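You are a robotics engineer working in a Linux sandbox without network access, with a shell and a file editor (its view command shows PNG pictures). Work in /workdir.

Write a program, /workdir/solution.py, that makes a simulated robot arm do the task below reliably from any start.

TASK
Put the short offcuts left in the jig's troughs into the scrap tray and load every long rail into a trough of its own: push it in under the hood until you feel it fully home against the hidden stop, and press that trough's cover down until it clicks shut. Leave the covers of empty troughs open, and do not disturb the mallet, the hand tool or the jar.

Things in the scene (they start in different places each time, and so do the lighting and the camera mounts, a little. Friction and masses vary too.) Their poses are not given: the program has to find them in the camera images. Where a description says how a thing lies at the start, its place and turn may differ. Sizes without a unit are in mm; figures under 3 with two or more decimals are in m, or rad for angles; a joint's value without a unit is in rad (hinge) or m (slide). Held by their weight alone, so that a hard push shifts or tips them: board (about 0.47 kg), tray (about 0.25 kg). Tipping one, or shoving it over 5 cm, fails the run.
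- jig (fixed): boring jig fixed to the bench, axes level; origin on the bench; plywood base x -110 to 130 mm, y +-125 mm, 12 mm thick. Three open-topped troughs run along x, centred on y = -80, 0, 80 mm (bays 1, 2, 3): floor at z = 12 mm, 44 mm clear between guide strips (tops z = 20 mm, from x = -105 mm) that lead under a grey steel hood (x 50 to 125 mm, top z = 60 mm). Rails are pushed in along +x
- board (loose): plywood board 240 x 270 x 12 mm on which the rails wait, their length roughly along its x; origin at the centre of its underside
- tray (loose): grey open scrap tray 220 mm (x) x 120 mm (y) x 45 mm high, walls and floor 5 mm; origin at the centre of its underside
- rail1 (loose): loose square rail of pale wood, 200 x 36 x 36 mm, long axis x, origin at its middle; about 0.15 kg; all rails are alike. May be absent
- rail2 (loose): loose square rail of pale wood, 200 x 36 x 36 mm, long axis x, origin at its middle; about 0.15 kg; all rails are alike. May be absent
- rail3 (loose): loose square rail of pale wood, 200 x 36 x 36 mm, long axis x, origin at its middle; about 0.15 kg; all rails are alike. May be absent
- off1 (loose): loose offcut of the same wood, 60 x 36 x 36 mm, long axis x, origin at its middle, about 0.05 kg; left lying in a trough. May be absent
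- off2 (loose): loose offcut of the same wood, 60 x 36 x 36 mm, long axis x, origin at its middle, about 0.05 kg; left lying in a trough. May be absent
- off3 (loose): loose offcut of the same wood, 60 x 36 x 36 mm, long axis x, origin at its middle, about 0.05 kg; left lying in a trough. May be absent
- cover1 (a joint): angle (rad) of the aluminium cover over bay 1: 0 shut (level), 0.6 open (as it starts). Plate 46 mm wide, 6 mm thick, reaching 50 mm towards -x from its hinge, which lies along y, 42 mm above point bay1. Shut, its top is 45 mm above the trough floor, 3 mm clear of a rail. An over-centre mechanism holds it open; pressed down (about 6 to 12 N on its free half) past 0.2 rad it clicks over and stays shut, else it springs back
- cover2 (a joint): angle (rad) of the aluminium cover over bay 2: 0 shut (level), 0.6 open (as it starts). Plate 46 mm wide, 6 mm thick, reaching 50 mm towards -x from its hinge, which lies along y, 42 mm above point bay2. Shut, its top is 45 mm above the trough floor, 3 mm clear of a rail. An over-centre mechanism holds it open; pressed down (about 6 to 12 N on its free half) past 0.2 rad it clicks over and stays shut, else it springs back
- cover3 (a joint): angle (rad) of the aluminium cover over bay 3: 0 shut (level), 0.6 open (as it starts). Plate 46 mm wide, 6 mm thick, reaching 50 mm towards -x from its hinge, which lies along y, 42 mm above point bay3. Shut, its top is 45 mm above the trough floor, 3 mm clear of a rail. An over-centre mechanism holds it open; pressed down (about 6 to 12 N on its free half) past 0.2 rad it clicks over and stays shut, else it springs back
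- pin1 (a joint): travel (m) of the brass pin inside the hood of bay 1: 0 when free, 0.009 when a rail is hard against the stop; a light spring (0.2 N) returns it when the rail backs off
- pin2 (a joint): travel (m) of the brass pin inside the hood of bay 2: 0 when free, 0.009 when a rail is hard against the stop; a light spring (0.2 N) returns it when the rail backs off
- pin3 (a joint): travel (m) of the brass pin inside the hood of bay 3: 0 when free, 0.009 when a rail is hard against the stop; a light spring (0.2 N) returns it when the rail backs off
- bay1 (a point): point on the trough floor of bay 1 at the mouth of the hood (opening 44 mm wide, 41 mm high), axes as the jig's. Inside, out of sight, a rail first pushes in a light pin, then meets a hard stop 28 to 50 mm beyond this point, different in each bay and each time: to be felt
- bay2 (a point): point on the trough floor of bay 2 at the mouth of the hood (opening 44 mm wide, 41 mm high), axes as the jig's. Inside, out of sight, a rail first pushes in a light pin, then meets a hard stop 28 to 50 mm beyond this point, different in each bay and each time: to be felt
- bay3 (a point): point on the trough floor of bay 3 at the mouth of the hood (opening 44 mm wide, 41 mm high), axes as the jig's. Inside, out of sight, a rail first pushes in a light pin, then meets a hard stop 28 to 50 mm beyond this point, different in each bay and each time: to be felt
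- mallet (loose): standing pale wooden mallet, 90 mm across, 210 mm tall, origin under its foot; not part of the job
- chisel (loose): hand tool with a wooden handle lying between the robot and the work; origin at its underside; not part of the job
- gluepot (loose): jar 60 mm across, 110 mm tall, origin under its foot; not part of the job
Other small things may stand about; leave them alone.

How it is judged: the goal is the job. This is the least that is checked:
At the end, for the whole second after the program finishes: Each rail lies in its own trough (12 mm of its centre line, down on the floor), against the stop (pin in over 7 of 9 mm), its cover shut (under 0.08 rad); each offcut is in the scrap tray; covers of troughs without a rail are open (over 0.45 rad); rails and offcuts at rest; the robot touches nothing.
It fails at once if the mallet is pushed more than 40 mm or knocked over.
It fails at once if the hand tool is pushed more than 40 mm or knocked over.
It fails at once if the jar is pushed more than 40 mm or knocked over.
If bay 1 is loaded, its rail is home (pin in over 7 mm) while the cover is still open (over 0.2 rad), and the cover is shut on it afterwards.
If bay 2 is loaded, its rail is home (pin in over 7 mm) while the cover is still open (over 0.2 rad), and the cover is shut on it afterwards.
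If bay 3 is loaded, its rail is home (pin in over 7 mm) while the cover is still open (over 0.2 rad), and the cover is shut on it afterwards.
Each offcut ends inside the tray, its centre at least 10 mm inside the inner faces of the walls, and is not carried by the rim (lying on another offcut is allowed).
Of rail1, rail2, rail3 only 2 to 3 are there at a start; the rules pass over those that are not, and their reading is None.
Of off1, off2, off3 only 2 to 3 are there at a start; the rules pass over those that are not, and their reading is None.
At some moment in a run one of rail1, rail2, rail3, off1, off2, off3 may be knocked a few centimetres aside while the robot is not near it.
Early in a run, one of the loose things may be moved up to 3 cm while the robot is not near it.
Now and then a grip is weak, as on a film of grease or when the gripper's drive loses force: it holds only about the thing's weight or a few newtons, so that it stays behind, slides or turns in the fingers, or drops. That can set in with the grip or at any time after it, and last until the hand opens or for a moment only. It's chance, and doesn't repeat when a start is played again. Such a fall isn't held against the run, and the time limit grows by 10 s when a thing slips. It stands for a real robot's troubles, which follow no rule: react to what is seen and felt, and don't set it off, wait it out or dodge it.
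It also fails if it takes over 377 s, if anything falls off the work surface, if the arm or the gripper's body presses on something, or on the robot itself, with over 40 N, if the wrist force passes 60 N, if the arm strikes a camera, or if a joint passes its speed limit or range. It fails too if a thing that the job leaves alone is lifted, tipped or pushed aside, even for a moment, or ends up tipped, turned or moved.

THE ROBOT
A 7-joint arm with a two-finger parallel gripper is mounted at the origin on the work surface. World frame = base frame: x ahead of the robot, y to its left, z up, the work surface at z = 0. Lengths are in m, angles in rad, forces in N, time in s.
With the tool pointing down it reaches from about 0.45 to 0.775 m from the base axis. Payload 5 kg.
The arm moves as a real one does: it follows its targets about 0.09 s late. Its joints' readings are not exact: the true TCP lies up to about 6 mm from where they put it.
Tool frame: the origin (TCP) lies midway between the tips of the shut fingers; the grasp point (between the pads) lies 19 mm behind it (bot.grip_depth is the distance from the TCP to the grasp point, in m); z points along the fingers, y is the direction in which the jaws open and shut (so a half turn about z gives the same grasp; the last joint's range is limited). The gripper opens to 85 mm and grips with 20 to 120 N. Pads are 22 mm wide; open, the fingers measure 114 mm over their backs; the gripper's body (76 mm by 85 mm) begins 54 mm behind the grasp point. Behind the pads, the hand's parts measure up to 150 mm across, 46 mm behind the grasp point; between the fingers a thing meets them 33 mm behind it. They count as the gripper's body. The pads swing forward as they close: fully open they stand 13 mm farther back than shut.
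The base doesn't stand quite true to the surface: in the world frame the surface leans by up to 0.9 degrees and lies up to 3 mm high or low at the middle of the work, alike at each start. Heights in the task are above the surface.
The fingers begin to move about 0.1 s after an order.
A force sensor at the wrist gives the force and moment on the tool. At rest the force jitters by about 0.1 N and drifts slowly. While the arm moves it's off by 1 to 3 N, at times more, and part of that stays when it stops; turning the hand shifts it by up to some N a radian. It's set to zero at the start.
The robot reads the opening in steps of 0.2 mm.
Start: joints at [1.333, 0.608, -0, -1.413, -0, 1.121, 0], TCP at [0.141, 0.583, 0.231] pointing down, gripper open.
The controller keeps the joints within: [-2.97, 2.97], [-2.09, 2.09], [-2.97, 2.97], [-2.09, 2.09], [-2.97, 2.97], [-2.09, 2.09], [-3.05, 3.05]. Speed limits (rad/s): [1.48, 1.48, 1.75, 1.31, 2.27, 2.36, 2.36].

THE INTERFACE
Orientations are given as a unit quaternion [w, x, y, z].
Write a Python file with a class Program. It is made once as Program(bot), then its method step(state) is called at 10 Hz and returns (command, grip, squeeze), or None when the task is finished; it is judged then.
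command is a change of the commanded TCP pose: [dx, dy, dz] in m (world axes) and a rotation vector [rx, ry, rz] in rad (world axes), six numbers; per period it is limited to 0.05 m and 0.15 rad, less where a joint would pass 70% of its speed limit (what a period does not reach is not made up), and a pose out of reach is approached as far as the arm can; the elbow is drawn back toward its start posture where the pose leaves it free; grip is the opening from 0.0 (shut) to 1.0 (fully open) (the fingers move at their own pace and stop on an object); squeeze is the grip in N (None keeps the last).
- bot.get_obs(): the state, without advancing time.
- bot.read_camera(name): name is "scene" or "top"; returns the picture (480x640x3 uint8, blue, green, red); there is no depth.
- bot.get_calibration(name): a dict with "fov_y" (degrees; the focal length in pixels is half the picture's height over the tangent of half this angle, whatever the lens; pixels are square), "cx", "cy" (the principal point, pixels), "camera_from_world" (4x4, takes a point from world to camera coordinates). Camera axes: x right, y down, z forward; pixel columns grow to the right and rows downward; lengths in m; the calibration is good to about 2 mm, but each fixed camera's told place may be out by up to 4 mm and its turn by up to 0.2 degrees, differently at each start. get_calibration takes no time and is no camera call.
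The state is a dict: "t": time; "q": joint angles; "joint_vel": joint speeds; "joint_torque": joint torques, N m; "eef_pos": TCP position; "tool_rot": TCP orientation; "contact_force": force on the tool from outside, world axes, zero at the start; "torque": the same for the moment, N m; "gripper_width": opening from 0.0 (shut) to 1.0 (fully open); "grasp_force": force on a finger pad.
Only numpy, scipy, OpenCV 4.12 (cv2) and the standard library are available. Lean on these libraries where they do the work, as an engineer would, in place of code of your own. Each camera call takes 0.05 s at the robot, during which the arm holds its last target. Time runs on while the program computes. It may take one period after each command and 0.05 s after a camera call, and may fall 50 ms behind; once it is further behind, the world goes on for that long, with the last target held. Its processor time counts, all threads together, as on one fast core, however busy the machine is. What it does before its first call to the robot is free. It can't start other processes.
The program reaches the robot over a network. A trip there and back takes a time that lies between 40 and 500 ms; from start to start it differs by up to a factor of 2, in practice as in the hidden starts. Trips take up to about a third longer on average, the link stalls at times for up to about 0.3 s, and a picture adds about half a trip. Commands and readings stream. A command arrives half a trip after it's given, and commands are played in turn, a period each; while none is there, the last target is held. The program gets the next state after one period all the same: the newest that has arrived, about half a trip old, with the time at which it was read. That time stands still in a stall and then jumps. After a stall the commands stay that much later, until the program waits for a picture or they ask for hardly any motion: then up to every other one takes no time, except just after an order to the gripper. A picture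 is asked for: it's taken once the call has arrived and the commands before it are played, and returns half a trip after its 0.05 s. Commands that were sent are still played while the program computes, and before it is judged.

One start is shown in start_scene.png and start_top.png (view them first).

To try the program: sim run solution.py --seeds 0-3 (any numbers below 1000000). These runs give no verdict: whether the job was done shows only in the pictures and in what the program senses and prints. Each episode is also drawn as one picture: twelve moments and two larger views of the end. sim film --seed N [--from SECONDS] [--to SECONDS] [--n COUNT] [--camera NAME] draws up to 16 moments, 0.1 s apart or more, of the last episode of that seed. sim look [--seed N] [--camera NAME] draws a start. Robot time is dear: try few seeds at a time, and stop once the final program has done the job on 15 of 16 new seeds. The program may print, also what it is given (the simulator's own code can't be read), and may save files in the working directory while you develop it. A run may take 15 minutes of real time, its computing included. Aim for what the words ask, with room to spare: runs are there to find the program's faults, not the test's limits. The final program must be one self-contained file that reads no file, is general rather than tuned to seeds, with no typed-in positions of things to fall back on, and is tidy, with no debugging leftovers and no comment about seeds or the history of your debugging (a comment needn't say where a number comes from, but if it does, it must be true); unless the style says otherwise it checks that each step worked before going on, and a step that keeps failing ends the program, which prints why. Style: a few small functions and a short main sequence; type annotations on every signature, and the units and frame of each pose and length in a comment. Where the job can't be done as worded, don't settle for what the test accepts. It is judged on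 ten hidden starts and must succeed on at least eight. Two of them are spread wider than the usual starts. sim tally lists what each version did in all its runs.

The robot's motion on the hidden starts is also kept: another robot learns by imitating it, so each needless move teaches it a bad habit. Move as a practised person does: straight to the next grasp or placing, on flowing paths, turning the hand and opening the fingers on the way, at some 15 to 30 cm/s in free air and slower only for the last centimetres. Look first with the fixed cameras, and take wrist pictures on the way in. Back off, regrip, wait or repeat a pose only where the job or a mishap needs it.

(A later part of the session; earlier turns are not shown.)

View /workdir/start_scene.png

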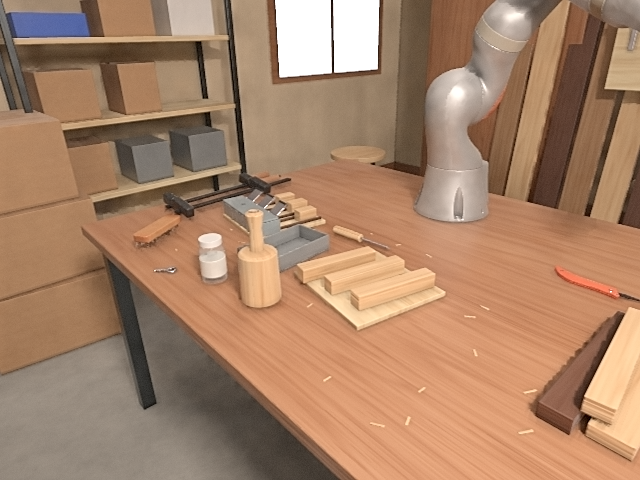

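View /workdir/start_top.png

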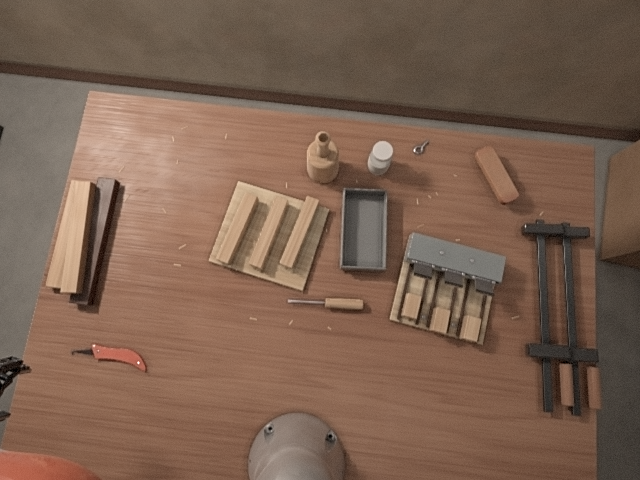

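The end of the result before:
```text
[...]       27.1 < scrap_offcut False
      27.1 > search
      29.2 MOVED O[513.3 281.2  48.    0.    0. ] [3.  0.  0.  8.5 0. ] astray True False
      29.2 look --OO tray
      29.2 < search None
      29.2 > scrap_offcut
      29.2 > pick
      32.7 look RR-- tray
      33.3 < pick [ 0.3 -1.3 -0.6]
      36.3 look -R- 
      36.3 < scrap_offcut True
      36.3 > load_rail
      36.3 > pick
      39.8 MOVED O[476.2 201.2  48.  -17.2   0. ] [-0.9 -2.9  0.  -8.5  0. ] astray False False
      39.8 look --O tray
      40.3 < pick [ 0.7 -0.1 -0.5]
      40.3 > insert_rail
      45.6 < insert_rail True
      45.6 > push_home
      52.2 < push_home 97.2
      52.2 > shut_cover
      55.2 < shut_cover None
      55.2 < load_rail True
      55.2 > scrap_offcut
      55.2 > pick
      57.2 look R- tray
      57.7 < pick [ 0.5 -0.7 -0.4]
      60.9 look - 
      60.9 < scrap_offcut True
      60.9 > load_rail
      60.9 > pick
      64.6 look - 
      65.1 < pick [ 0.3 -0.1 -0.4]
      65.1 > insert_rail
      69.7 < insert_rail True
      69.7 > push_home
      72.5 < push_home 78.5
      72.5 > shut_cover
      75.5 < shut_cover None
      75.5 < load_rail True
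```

View /workdir/pics/film_30_0.png

```bash
cd /workdir; python3 dev.py rows 0 14.4 27.3
```

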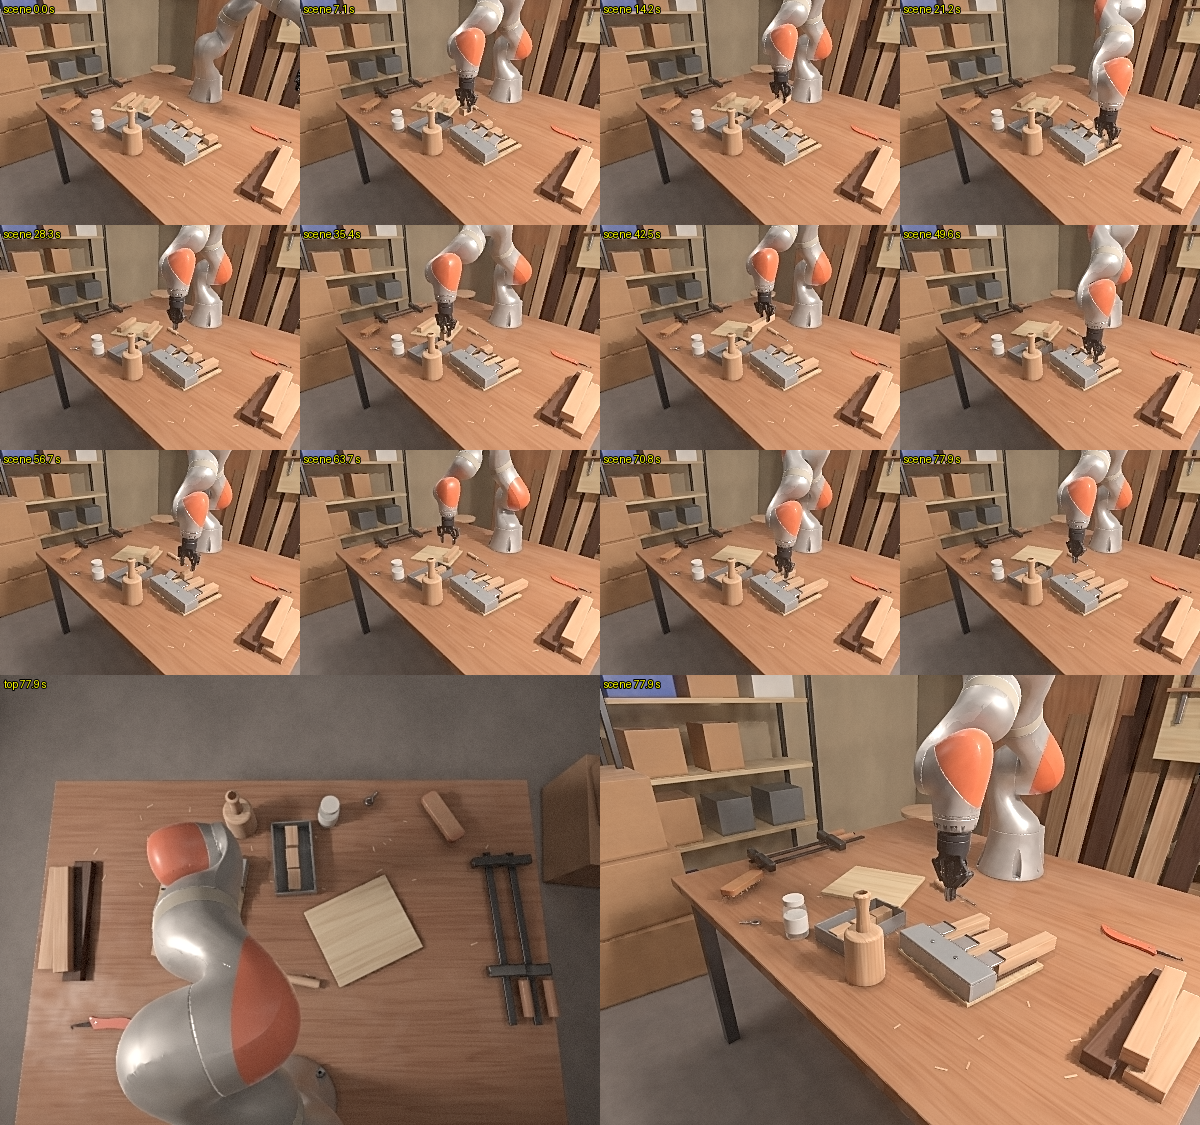

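```text
14.48 [-130.6   38.5  138.3] 0.148 [-110.9  -75.5  137.3] F [ 0.1 -0.3 -1.2] Ty -0.14 w35.1 40
14.58 [-134.2   59.5  134.4] 0.154 [-115.6  -47.9  137.7] F [ 1.1 -0.4 -2.9] Ty -0.18 w35.1 40
14.66 [-136.4   72.9  125.3] 0.158 [-119.1  -27.2  138.1] F [-0.1 -1.0 -1.9] Ty -0.18 w35.1 40
14.76 [-137.4   78.8  111.2] 0.160 [-123.8    0.4  138.6] F [ 0.5 -0.5 -1.3] Ty -0.18 w35.1 40
14.88 [-137.1   80.0   95.4] 0.160 [-129.1   31.3  138.3] F [ 0.7 -0.2 -1.8] Ty -0.20 w35.1 40
14.99 [-135.2   80.0   82.0] 0.160 [-133.5   56.7  134.2] F [-0.0  1.1 -0.3] Ty -0.16 w35.1 40
15.07 [-131.5   80.0   72.9] 0.160 [-135.7   69.0  127.4] F [-0.0  1.7  0.3] Ty -0.18 w35.1 40
15.15 [-126.3   80.0   67.3] 0.160 [-136.8   75.6  118.3] F [-0.3  0.6 -1.4] Ty -0.21 w35.1 40
15.28 [-120.5   80.0   63.4] 0.160 [-137.1   79.7   98.4] F [ 0.4 -0.1 -2.5] Ty -0.19 w35.1 40
15.38 [-114.7   80.0   59.6] 0.160 [-135.7   79.9   85.8] F [ 0.5 -1.3 -2.8] Ty -0.20 w35.1 40
15.48 [-109.3   80.0   56.1] 0.158 [-132.1   79.9   74.9] F [-0.4 -0.8 -2.2] Ty -0.21 w35.1 40
15.58 [-104.9   80.0   52.9] 0.152 [-127.3   79.9   68.5] F [ 0.7 -1.2 -2.4] Ty -0.22 w35.1 40
15.68 [-101.6   80.0   50.3] 0.143 [-121.6   80.0   64.1] F [ 1.3 -0.5 -2.0] Ty -0.23 w35.1 40
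15.79 [-99.1  80.0  48.0] 0.129 [-115.3   80.0   60.0] F [ 1.2 -0.4 -2.2] Ty -0.20 w35.1 40
15.88 [-97.0  80.0  45.9] 0.115 [-110.3   80.0   56.7] F [ 1.4 -0.4 -2.1] Ty -0.23 w35.1 40
15.97 [-94.9  80.0  43.8] 0.101 [-106.5   79.9   54.0] F [ 1.2 -0.4 -2.3] Ty -0.24 w35.1 40
16.08 [-92.7  80.0  41.6] 0.086 [-102.3   79.9   50.7] F [ 1.5 -0.9 -2.0] Ty -0.21 w35.1 40
16.14 [-90.6  80.0  39.5] 0.072 [-100.6   79.9   49.3] F [ 1.0 -0.7 -1.9] Ty -0.20 w35.1 40
16.28 [-88.4  80.0  37.4] 0.058 [-97.4  79.9  46.2] F [ 0.3 -0.8 -2.1] Ty -0.15 w35.1 40
16.38 [-86.0  80.0  35.6] 0.045 [-95.3  79.9  44.1] F [ 0.3 -1.1 -1.8] Ty -0.14 w35.1 40
16.48 [-82.7  80.0  34.3] 0.036 [-93.4  79.9  42.1] F [ 0.8 -0.4 -1.8] Ty -0.13 w35.1 40
16.58 [-78.7  80.0  33.6] 0.031 [-91.0  80.0  39.8] F [ 0.4 -0.7 -1.8] Ty -0.10 w35.1 40
16.68 [-73.9  80.0  33.4] 0.030 [-88.8  80.0  37.8] F [-0.2 -0.7 -1.8] Ty -0.07 w35.1 40
16.77 [-69.1  80.0  33.4] 0.030 [-86.7  80.0  36.0] F [ 0.1 -0.8 -1.6] Ty -0.06 w35.1 40
16.88 [-65.0  80.0  33.4] 0.030 [-83.4  80.0  34.5] F [ 0.6 -1.0 -0.5] Ty -0.07 w35.1 40
16.98 [-62.2  80.0  33.4] 0.030 [-79.8  80.0  33.8] F [-0.5 -1.0 -0.5] Ty -0.09 w35.1 40
17.06 [-60.8  80.0  33.4] 0.030 [-76.0  80.0  33.5] F [ 0.4 -0.7  0.0] Ty -0.11 w35.1 40
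17.16 [-60.4  80.0  33.4] 0.030 [-71.3  80.1  33.4] F [-0.1 -0.4 -0.0] Ty -0.11 w35.1 40
17.3 < insert_rail True
17.3 > push_home
17.27 [-60.4  80.0  33.2] 0.028 [-66.1  80.0  33.4] F [ 1.0 -0.8 -0.4] Ty -0.13 w35.1 40
17.37 [-60.4  80.0  33.0] 0.027 [-63.2  80.0  33.4] F [ 0.6 -1.0 -0.5] Ty -0.15 w35.1 40
17.48 [-59.6  80.0  32.8] 0.025 [-61.1  80.0  33.4] F [ 0.4 -1.2 -0.7] Ty -0.13 w35.1 40
17.57 [-58.7  80.0  32.6] 0.024 [-60.6  80.0  33.4] F [-0.0 -1.2 -0.6] Ty -0.13 w35.1 40
17.68 [-57.9  80.0  32.4] 0.022 [-60.5  80.0  33.2] F [-0.2 -1.2 -0.7] Ty -0.10 w35.1 40
17.78 [-57.8  80.0  32.2] 0.021 [-60.4  80.0  33.0] F [-0.4 -1.0 -0.3] Ty -0.11 w35.1 40
17.87 [-57.2  80.0  32.0] 0.019 [-59.8  80.0  32.9] F [-0.0 -0.9 -0.3] Ty -0.09 w35.1 40
17.96 [-56.5  80.0  31.8] 0.018 [-59.1  80.0  32.7] F [ 0.1 -0.7 -0.0] Ty -0.11 w35.1 40
18.05 [-55.7  80.0  31.6] 0.016 [-58.3  80.0  32.5] F [ 0.4 -0.7  0.3] Ty -0.13 w35.1 40
18.18 [-55.2  80.0  31.4] 0.015 [-57.8  80.0  32.3] F [ 0.2 -0.8 -0.2] Ty -0.12 w35.1 40
18.28 [-54.7  80.0  31.2] 0.013 [-57.3  80.0  32.1] F [ 0.5 -0.7 -0.2] Ty -0.12 w35.1 40
18.36 [-54.2  80.0  31.1] 0.012 [-56.8  80.0  31.9] F [ 0.2 -1.0  0.3] Ty -0.11 w35.1 40
18.47 [-53.4  80.0  30.9] 0.010 [-56.0  80.0  31.7] F [ 0.4 -1.0  0.0] Ty -0.11 w35.1 40
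18.59 [-52.7  80.0  30.7] 0.009 [-55.3  80.0  31.5] F [ 0.0 -0.7  0.7] Ty -0.12 w35.1 40
18.68 [-52.3  80.0  30.5] 0.007 [-54.9  80.0  31.3] F [ 0.2 -0.6  0.3] Ty -0.11 w35.1 40
18.78 [-51.7  80.0  30.5] 0.007 [-54.3  80.0  31.1] F [-0.1 -0.4  0.4] Ty -0.11 w35.1 40
18.88 [-50.9  80.0  30.5] 0.007 [-53.5  80.0  30.9] F [ 0.5 -0.8  0.4] Ty -0.12 w35.1 40
18.98 [-50.2  80.0  30.5] 0.007 [-52.8  80.0  30.7] F [ 0.4 -1.1  0.1] Ty -0.12 w35.1 40
19.07 [-49.8  80.0  30.5] 0.007 [-52.4  80.0  30.5] F [ 0.2 -1.3  0.2] Ty -0.11 w35.1 40
19.18 [-49.2  80.0  30.5] 0.007 [-51.8  80.0  30.5] F [-0.3 -0.9  0.5] Ty -0.09 w35.1 40
19.28 [-48.5  80.0  30.5] 0.007 [-51.1  80.0  30.5] F [-0.3 -0.6  0.2] Ty -0.08 w35.1 40
19.39 [-47.8  80.0  30.5] 0.007 [-50.4  80.0  30.5] F [-0.2 -0.6  0.2] Ty -0.10 w35.1 40
19.44 [-47.5  80.0  30.5] 0.007 [-50.1  80.0  30.5] F [-0.2 -0.6  0.0] Ty -0.09 w35.1 40
19.56 [-46.9  80.0  30.5] 0.007 [-49.5  80.0  30.5] F [ 0.3 -0.6  0.5] Ty -0.08 w35.1 40
19.68 [-46.0  80.0  30.5] 0.007 [-48.6  80.0  30.5] F [-0.2 -0.4  0.5] Ty -0.09 w35.1 40
19.77 [-45.4  80.0  30.5] 0.007 [-48.0  80.0  30.5] F [ 0.2 -0.5  0.6] Ty -0.11 w35.1 40
19.87 [-45.0  80.0  30.5] 0.007 [-47.6  80.0  30.5] F [-0.2 -1.1  0.5] Ty -0.08 w35.1 40
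19.98 [-44.4  80.0  30.5] 0.007 [-47.0  80.0  30.5] F [-0.2 -1.0  0.5] Ty -0.09 w35.1 40
20.07 [-43.8  80.0  30.5] 0.007 [-46.4  80.0  30.5] F [ 0.2 -0.5  0.3] Ty -0.08 w35.1 40
20.18 [-43.0  80.0  30.5] 0.007 [-45.6  80.0  30.5] F [-0.0 -0.5  0.5] Ty -0.08 w35.1 40
20.27 [-42.6  80.0  30.5] 0.007 [-45.2  80.0  30.5] F [-0.1 -0.6  0.4] Ty -0.08 w35.1 40
20.35 [-42.2  80.0  30.5] 0.007 [-44.8  80.0  30.5] F [-0.2 -0.8  0.4] Ty -0.06 w35.1 40
20.49 [-41.7  80.0  30.5] 0.007 [-44.3  80.0  30.4] F [-7.6 -0.7  1.2] Ty 1.34 w35.1 40
20.58 [-44.2  80.0  30.5] 0.007 [-44.2  80.1  30.3] F [-13.6  -0.5   3.4] Ty 2.52 w35.1 41
20.68 [-44.2  80.0  30.5] 0.007 [-44.1  80.1  30.2] F [-17.9  -1.3   5.7] Ty 3.37 w35.1 41
20.76 [-44.2  80.0  30.5] 0.007 [-44.0  80.1  30.2] F [-21.1  -1.6   7.7] Ty 4.04 w35.1 41
20.82 [-44.2  80.0  30.5] 0.007 [-44.0  80.1  30.2] F [-24.9  -2.3  10.1] Ty 4.70 w35.1 41
21.0 < push_home 85.8
21.0 > shut_cover
20.96 [-44.2  80.0  32.3] 0.007 [-44.3  80.2  30.3] F [-5.7 -1.2  2.1] Ty 0.87 w35.1 40
21.07 [-44.2  80.0  38.6] 0.007 [-44.2  80.1  30.5] F [ 0.9 -0.7 -0.1] Ty -0.02 w41.0 0
21.18 [-44.2  80.0  50.3] 0.007 [-44.1  80.0  30.5] F [ 0.6 -0.5  0.0] Ty -0.06 w47.9 0
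21.27 [-44.2  80.0  66.5] 0.007 [-44.2  79.9  30.5] F [ 0.7 -0.5 -0.3] Ty -0.04 w47.9 0
21.36 [-43.0  80.0  83.3] 0.007 [-44.2  80.0  31.6] F [ 0.7 -0.6 -0.4] Ty -0.05 w47.9 0
21.43 [-38.3  80.0  96.6] 0.007 [-44.3  79.9  34.0] F [ 1.0 -0.0 -1.1] Ty -0.02 w47.9 0
21.58 [-28.5  80.0 104.8] 0.005 [-44.3  79.9  48.4] F [ 0.1 -0.5 -1.7] Ty -0.04 w47.9 0
21.67 [-14.6  80.0 108.0] 0.004 [-44.2  80.0  60.8] F [ 0.5 -0.2 -1.2] Ty -0.02 w43.3 0
21.77 [ -0.9  80.0 107.2] 0.002 [-43.1  80.1  78.6] F [-0.1 -0.1  0.5] Ty 0.01 w27.3 0
21.87 [  8.7  80.0 103.9] 0.001 [-39.7  80.2  91.8] F [-0.4 -0.7  2.4] Ty 0.03 w13.7 0
21.98 [13.2 80.0 99.1] 0.000 [-30.8  80.2 102.4] F [-1.0 -0.9  2.0] Ty 0.04 w0.2 0
22.08 [14.3 80.0 94.1] 0.000 [-17.0  80.2 107.2] F [ 1.0 -1.1  1.4] Ty -0.03 w0.0 0
22.15 [14.2 80.0 90.0] 0.000 [ -7.9  80.2 107.5] F [ 0.9 -0.3 -0.1] Ty -0.06 w0.0 0
22.15 [13.7 80.0 87.2] 0.000 [ -7.9  80.2 107.5] F [ 0.9 -0.3 -0.1] Ty -0.06 w0.0 0
22.38 [12.7 80.0 85.0] 0.000 [ 12.0  79.9 100.3] F [ 1.9 -0.4 -1.3] Ty -0.08 w0.0 0
22.47 [11.3 80.0 83.0] 0.000 [13.1 79.9 99.1] F [ 0.7 -0.6 -0.5] Ty -0.04 w0.0 0
22.58 [ 9.9 80.0 81.0] 0.000 [14.0 80.1 96.2] F [ 0.6 -0.7  0.3] Ty -0.06 w0.0 0
22.64 [ 8.6 80.0 78.8] 0.000 [14.2 80.0 93.6] F [ 0.4 -1.1 -0.2] Ty -0.03 w0.0 0
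22.79 [ 7.4 80.0 76.7] 0.000 [13.8 80.1 88.4] F [-0.0 -0.6  7.4] Ty 0.28 w-0.0 3
22.86 [ 6.4 80.0 74.8] 0.000 [13.4 80.1 86.9] F [-0.7 -0.7  9.1] Ty 0.45 w-0.0 3
22.98 [ 5.7 80.0 73.5] 0.000 [11.9 80.1 84.3] F [-2.0 -1.5  9.7] Ty 0.58 w-0.0 4
23.08 [ 5.3 80.0 72.8] 0.000 [10.6 80.1 82.2] F [-0.4 -1.4  8.5] Ty 0.22 w-0.0 4
23.17 [ 5.2 80.0 72.7] 0.000 [ 9.6 80.1 80.5] F [ 1.1 -0.7  6.6] Ty -0.09 w-0.0 3
23.26 [ 5.0 80.0 72.6] 0.000 [ 8.5 80.1 78.5] F [ 2.7 -0.6  5.2] Ty -0.48 w-0.0 3
23.35 [ 4.6 80.0 72.3] 0.000 [ 7.6 80.1 76.6] F [ 5.1 -0.1  2.8] Ty -0.91 w-0.0 2
23.48 [ 4.1 80.0 72.1] 0.000 [ 6.4 80.1 74.3] F [ 3.6 -0.1  1.6] Ty -0.62 w-0.0 1
23.58 [ 3.6 80.0 71.8] 0.000 [ 5.7 80.0 73.3] F [ 2.9 -0.6  0.9] Ty -0.39 w-0.0 1
23.68 [ 3.4 80.0 71.7] 0.000 [ 5.3 80.0 72.7] F [ 1.1 -1.2  0.6] Ty -0.19 w-0.0 0
23.8 < shut_cover None
23.8 < load_rail True
23.8 > scrap_offcut
23.8 > pick
23.79 [ 3.4 80.0 73.5] 0.000 [ 4.8 80.0 72.4] F [ 1.1 -0.9  0.6] Ty -0.12 w-0.0 0
23.88 [ 3.4 80.0 79.8] 0.000 [ 4.4 80.0 72.2] F [ 1.1 -0.9  1.0] Ty -0.10 w-0.0 0
23.97 [ 2.4 78.7 90.0] 0.000 [ 3.9 80.0 72.0] F [ 0.8 -0.7 -0.1] Ty -0.05 w-0.0 0
24.05 [ -1.4  74.1 100.4] 0.000 [ 3.6 80.0 71.8] F [ 0.9 -0.6 -0.6] Ty -0.03 w0.0 0
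24.06 [ -8.9  64.9 107.4] 0.000 [ 3.6 80.0 71.8] F [ 0.8 -0.8 -0.6] Ty -0.03 w0.0 0
24.06 [-20.0  51.4 109.8] 0.000 [ 3.6 80.0 71.8] F [ 0.8 -0.8 -0.6] Ty -0.03 w0.0 0
24.38 [-33.0  35.5 110.0] 0.000 [ 3.5 80.1 79.6] F [ 0.8 -0.8  0.5] Ty -0.03 w0.0 0
24.48 [-45.4  20.3 108.3] 0.000 [ 3.0 79.5 82.3] F [ 0.3 -0.7 -2.3] Ty -0.01 w0.0 0
24.56 [-54.8   8.8 102.4] 0.000 [ 2.1 78.4 88.9] F [1.3 0.4 0.2] Ty -0.07 w0.0 0
24.68 [-60.2   2.2  91.1] 0.000 [ -2.4  72.9 100.4] F [1.1 0.5 0.9] Ty -0.04 w0.0 0
24.74 [-61.9   0.1  76.1] 0.000 [ -7.0  67.2 105.3] F [ 0.9 -0.3  1.1] Ty -0.06 w5.9 0
24.88 [-62.0   0.0  61.6] 0.000 [-20.9  50.1 109.5] F [0.7 0.3 0.6] Ty -0.04 w25.7 0
24.97 [-62.0   0.0  50.1] 0.000 [-32.5  36.0 109.7] F [ 0.1 -0.6  0.5] Ty -0.03 w39.4 0
25.07 [-62.0  -0.0  41.7] 0.000 [-44.5  21.2 107.8] F [ 0.8 -1.1  0.6] Ty -0.00 w54.1 0
25.15 [-62.0  -0.0  35.6] 0.000 [-52.5  11.4 103.1] F [-0.6 -2.5  1.5] Ty 0.01 w65.9 0
25.23 [-62.0   0.0  31.6] 0.000 [-57.5   5.4  95.8] F [ 0.5 -2.7  1.1] Ty 0.02 w66.9 0
25.38 [-62.0  -0.0  29.5] 0.000 [-61.6   0.5  75.2] F [ 0.2 -1.4  0.4] Ty -0.01 w66.9 0
25.47 [-62.0  -0.0  29.0] 0.000 [-61.9   0.0  62.3] F [ 0.8 -0.6 -0.7] Ty -0.03 w66.9 0
25.55 [-62.0  -0.0  29.0] 0.000 [-62.0  -0.0  52.5] F [ 1.0 -1.3 -1.1] Ty -0.02 w66.9 0
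25.7 look RR-- tray
25.67 [-62.0  -0.0  29.0] 0.000 [-62.1  -0.0  42.2] F [ 0.3 -0.8 -0.3] Ty -0.03 w66.9 0
26.3 < pick [ 0.7 -1.5 -0.7]
26.33 [-62.0  -0.0  30.2] 0.000 [-61.9   0.0  29.1] F [1.7 0.0 1.3] Ty -0.10 w35.5 21
26.43 [-62.0   0.0  34.9] 0.000 [-61.9   0.1  29.1] F [ 0.9 -0.5  2.4] Ty -0.05 w35.5 21
26.53 [-62.0   0.0  44.7] 0.000 [-61.9   0.1  29.1] F [ 1.0 -0.7  2.1] Ty -0.06 w35.5 21
26.61 [-62.0  -0.0  59.3] 0.000 [-62.0  -0.0  29.1] F [ 0.8 -1.0 -0.3] Ty -0.01 w35.7 4
26.73 [-62.0  -0.0  76.7] 0.000 [-62.1  -0.1  31.2] F [ 0.7 -1.1 -1.0] Ty -0.03 w35.7 2
26.83 [-61.9  -0.1  94.6] 0.000 [-62.1  -0.1  36.9] F [-0.2 -0.9 -1.3] Ty -0.02 w35.7 1
26.92 [-59.9  -2.4 110.6] 0.000 [-62.1  -0.1  45.2] F [ 0.6 -0.5 -1.8] Ty -0.02 w35.7 1
26.92 [-53.4 -10.2 121.8] 0.000 [-62.1  -0.1  45.2] F [ 0.6 -0.5 -1.8] Ty -0.02 w35.7 1
27.1 < scrap_offcut False
27.1 > search
27.13 [-53.3 -11.7 122.7] 0.000 [-61.7   0.2  74.5] F [ 1.1 -0.7  3.1] Ty -0.04 w9.4 0
27.23 [-53.0 -18.2 125.2] 0.000 [-61.9   0.1  76.7] F [ 0.6 -0.4 -0.1] Ty -0.04 w0.0 0
```

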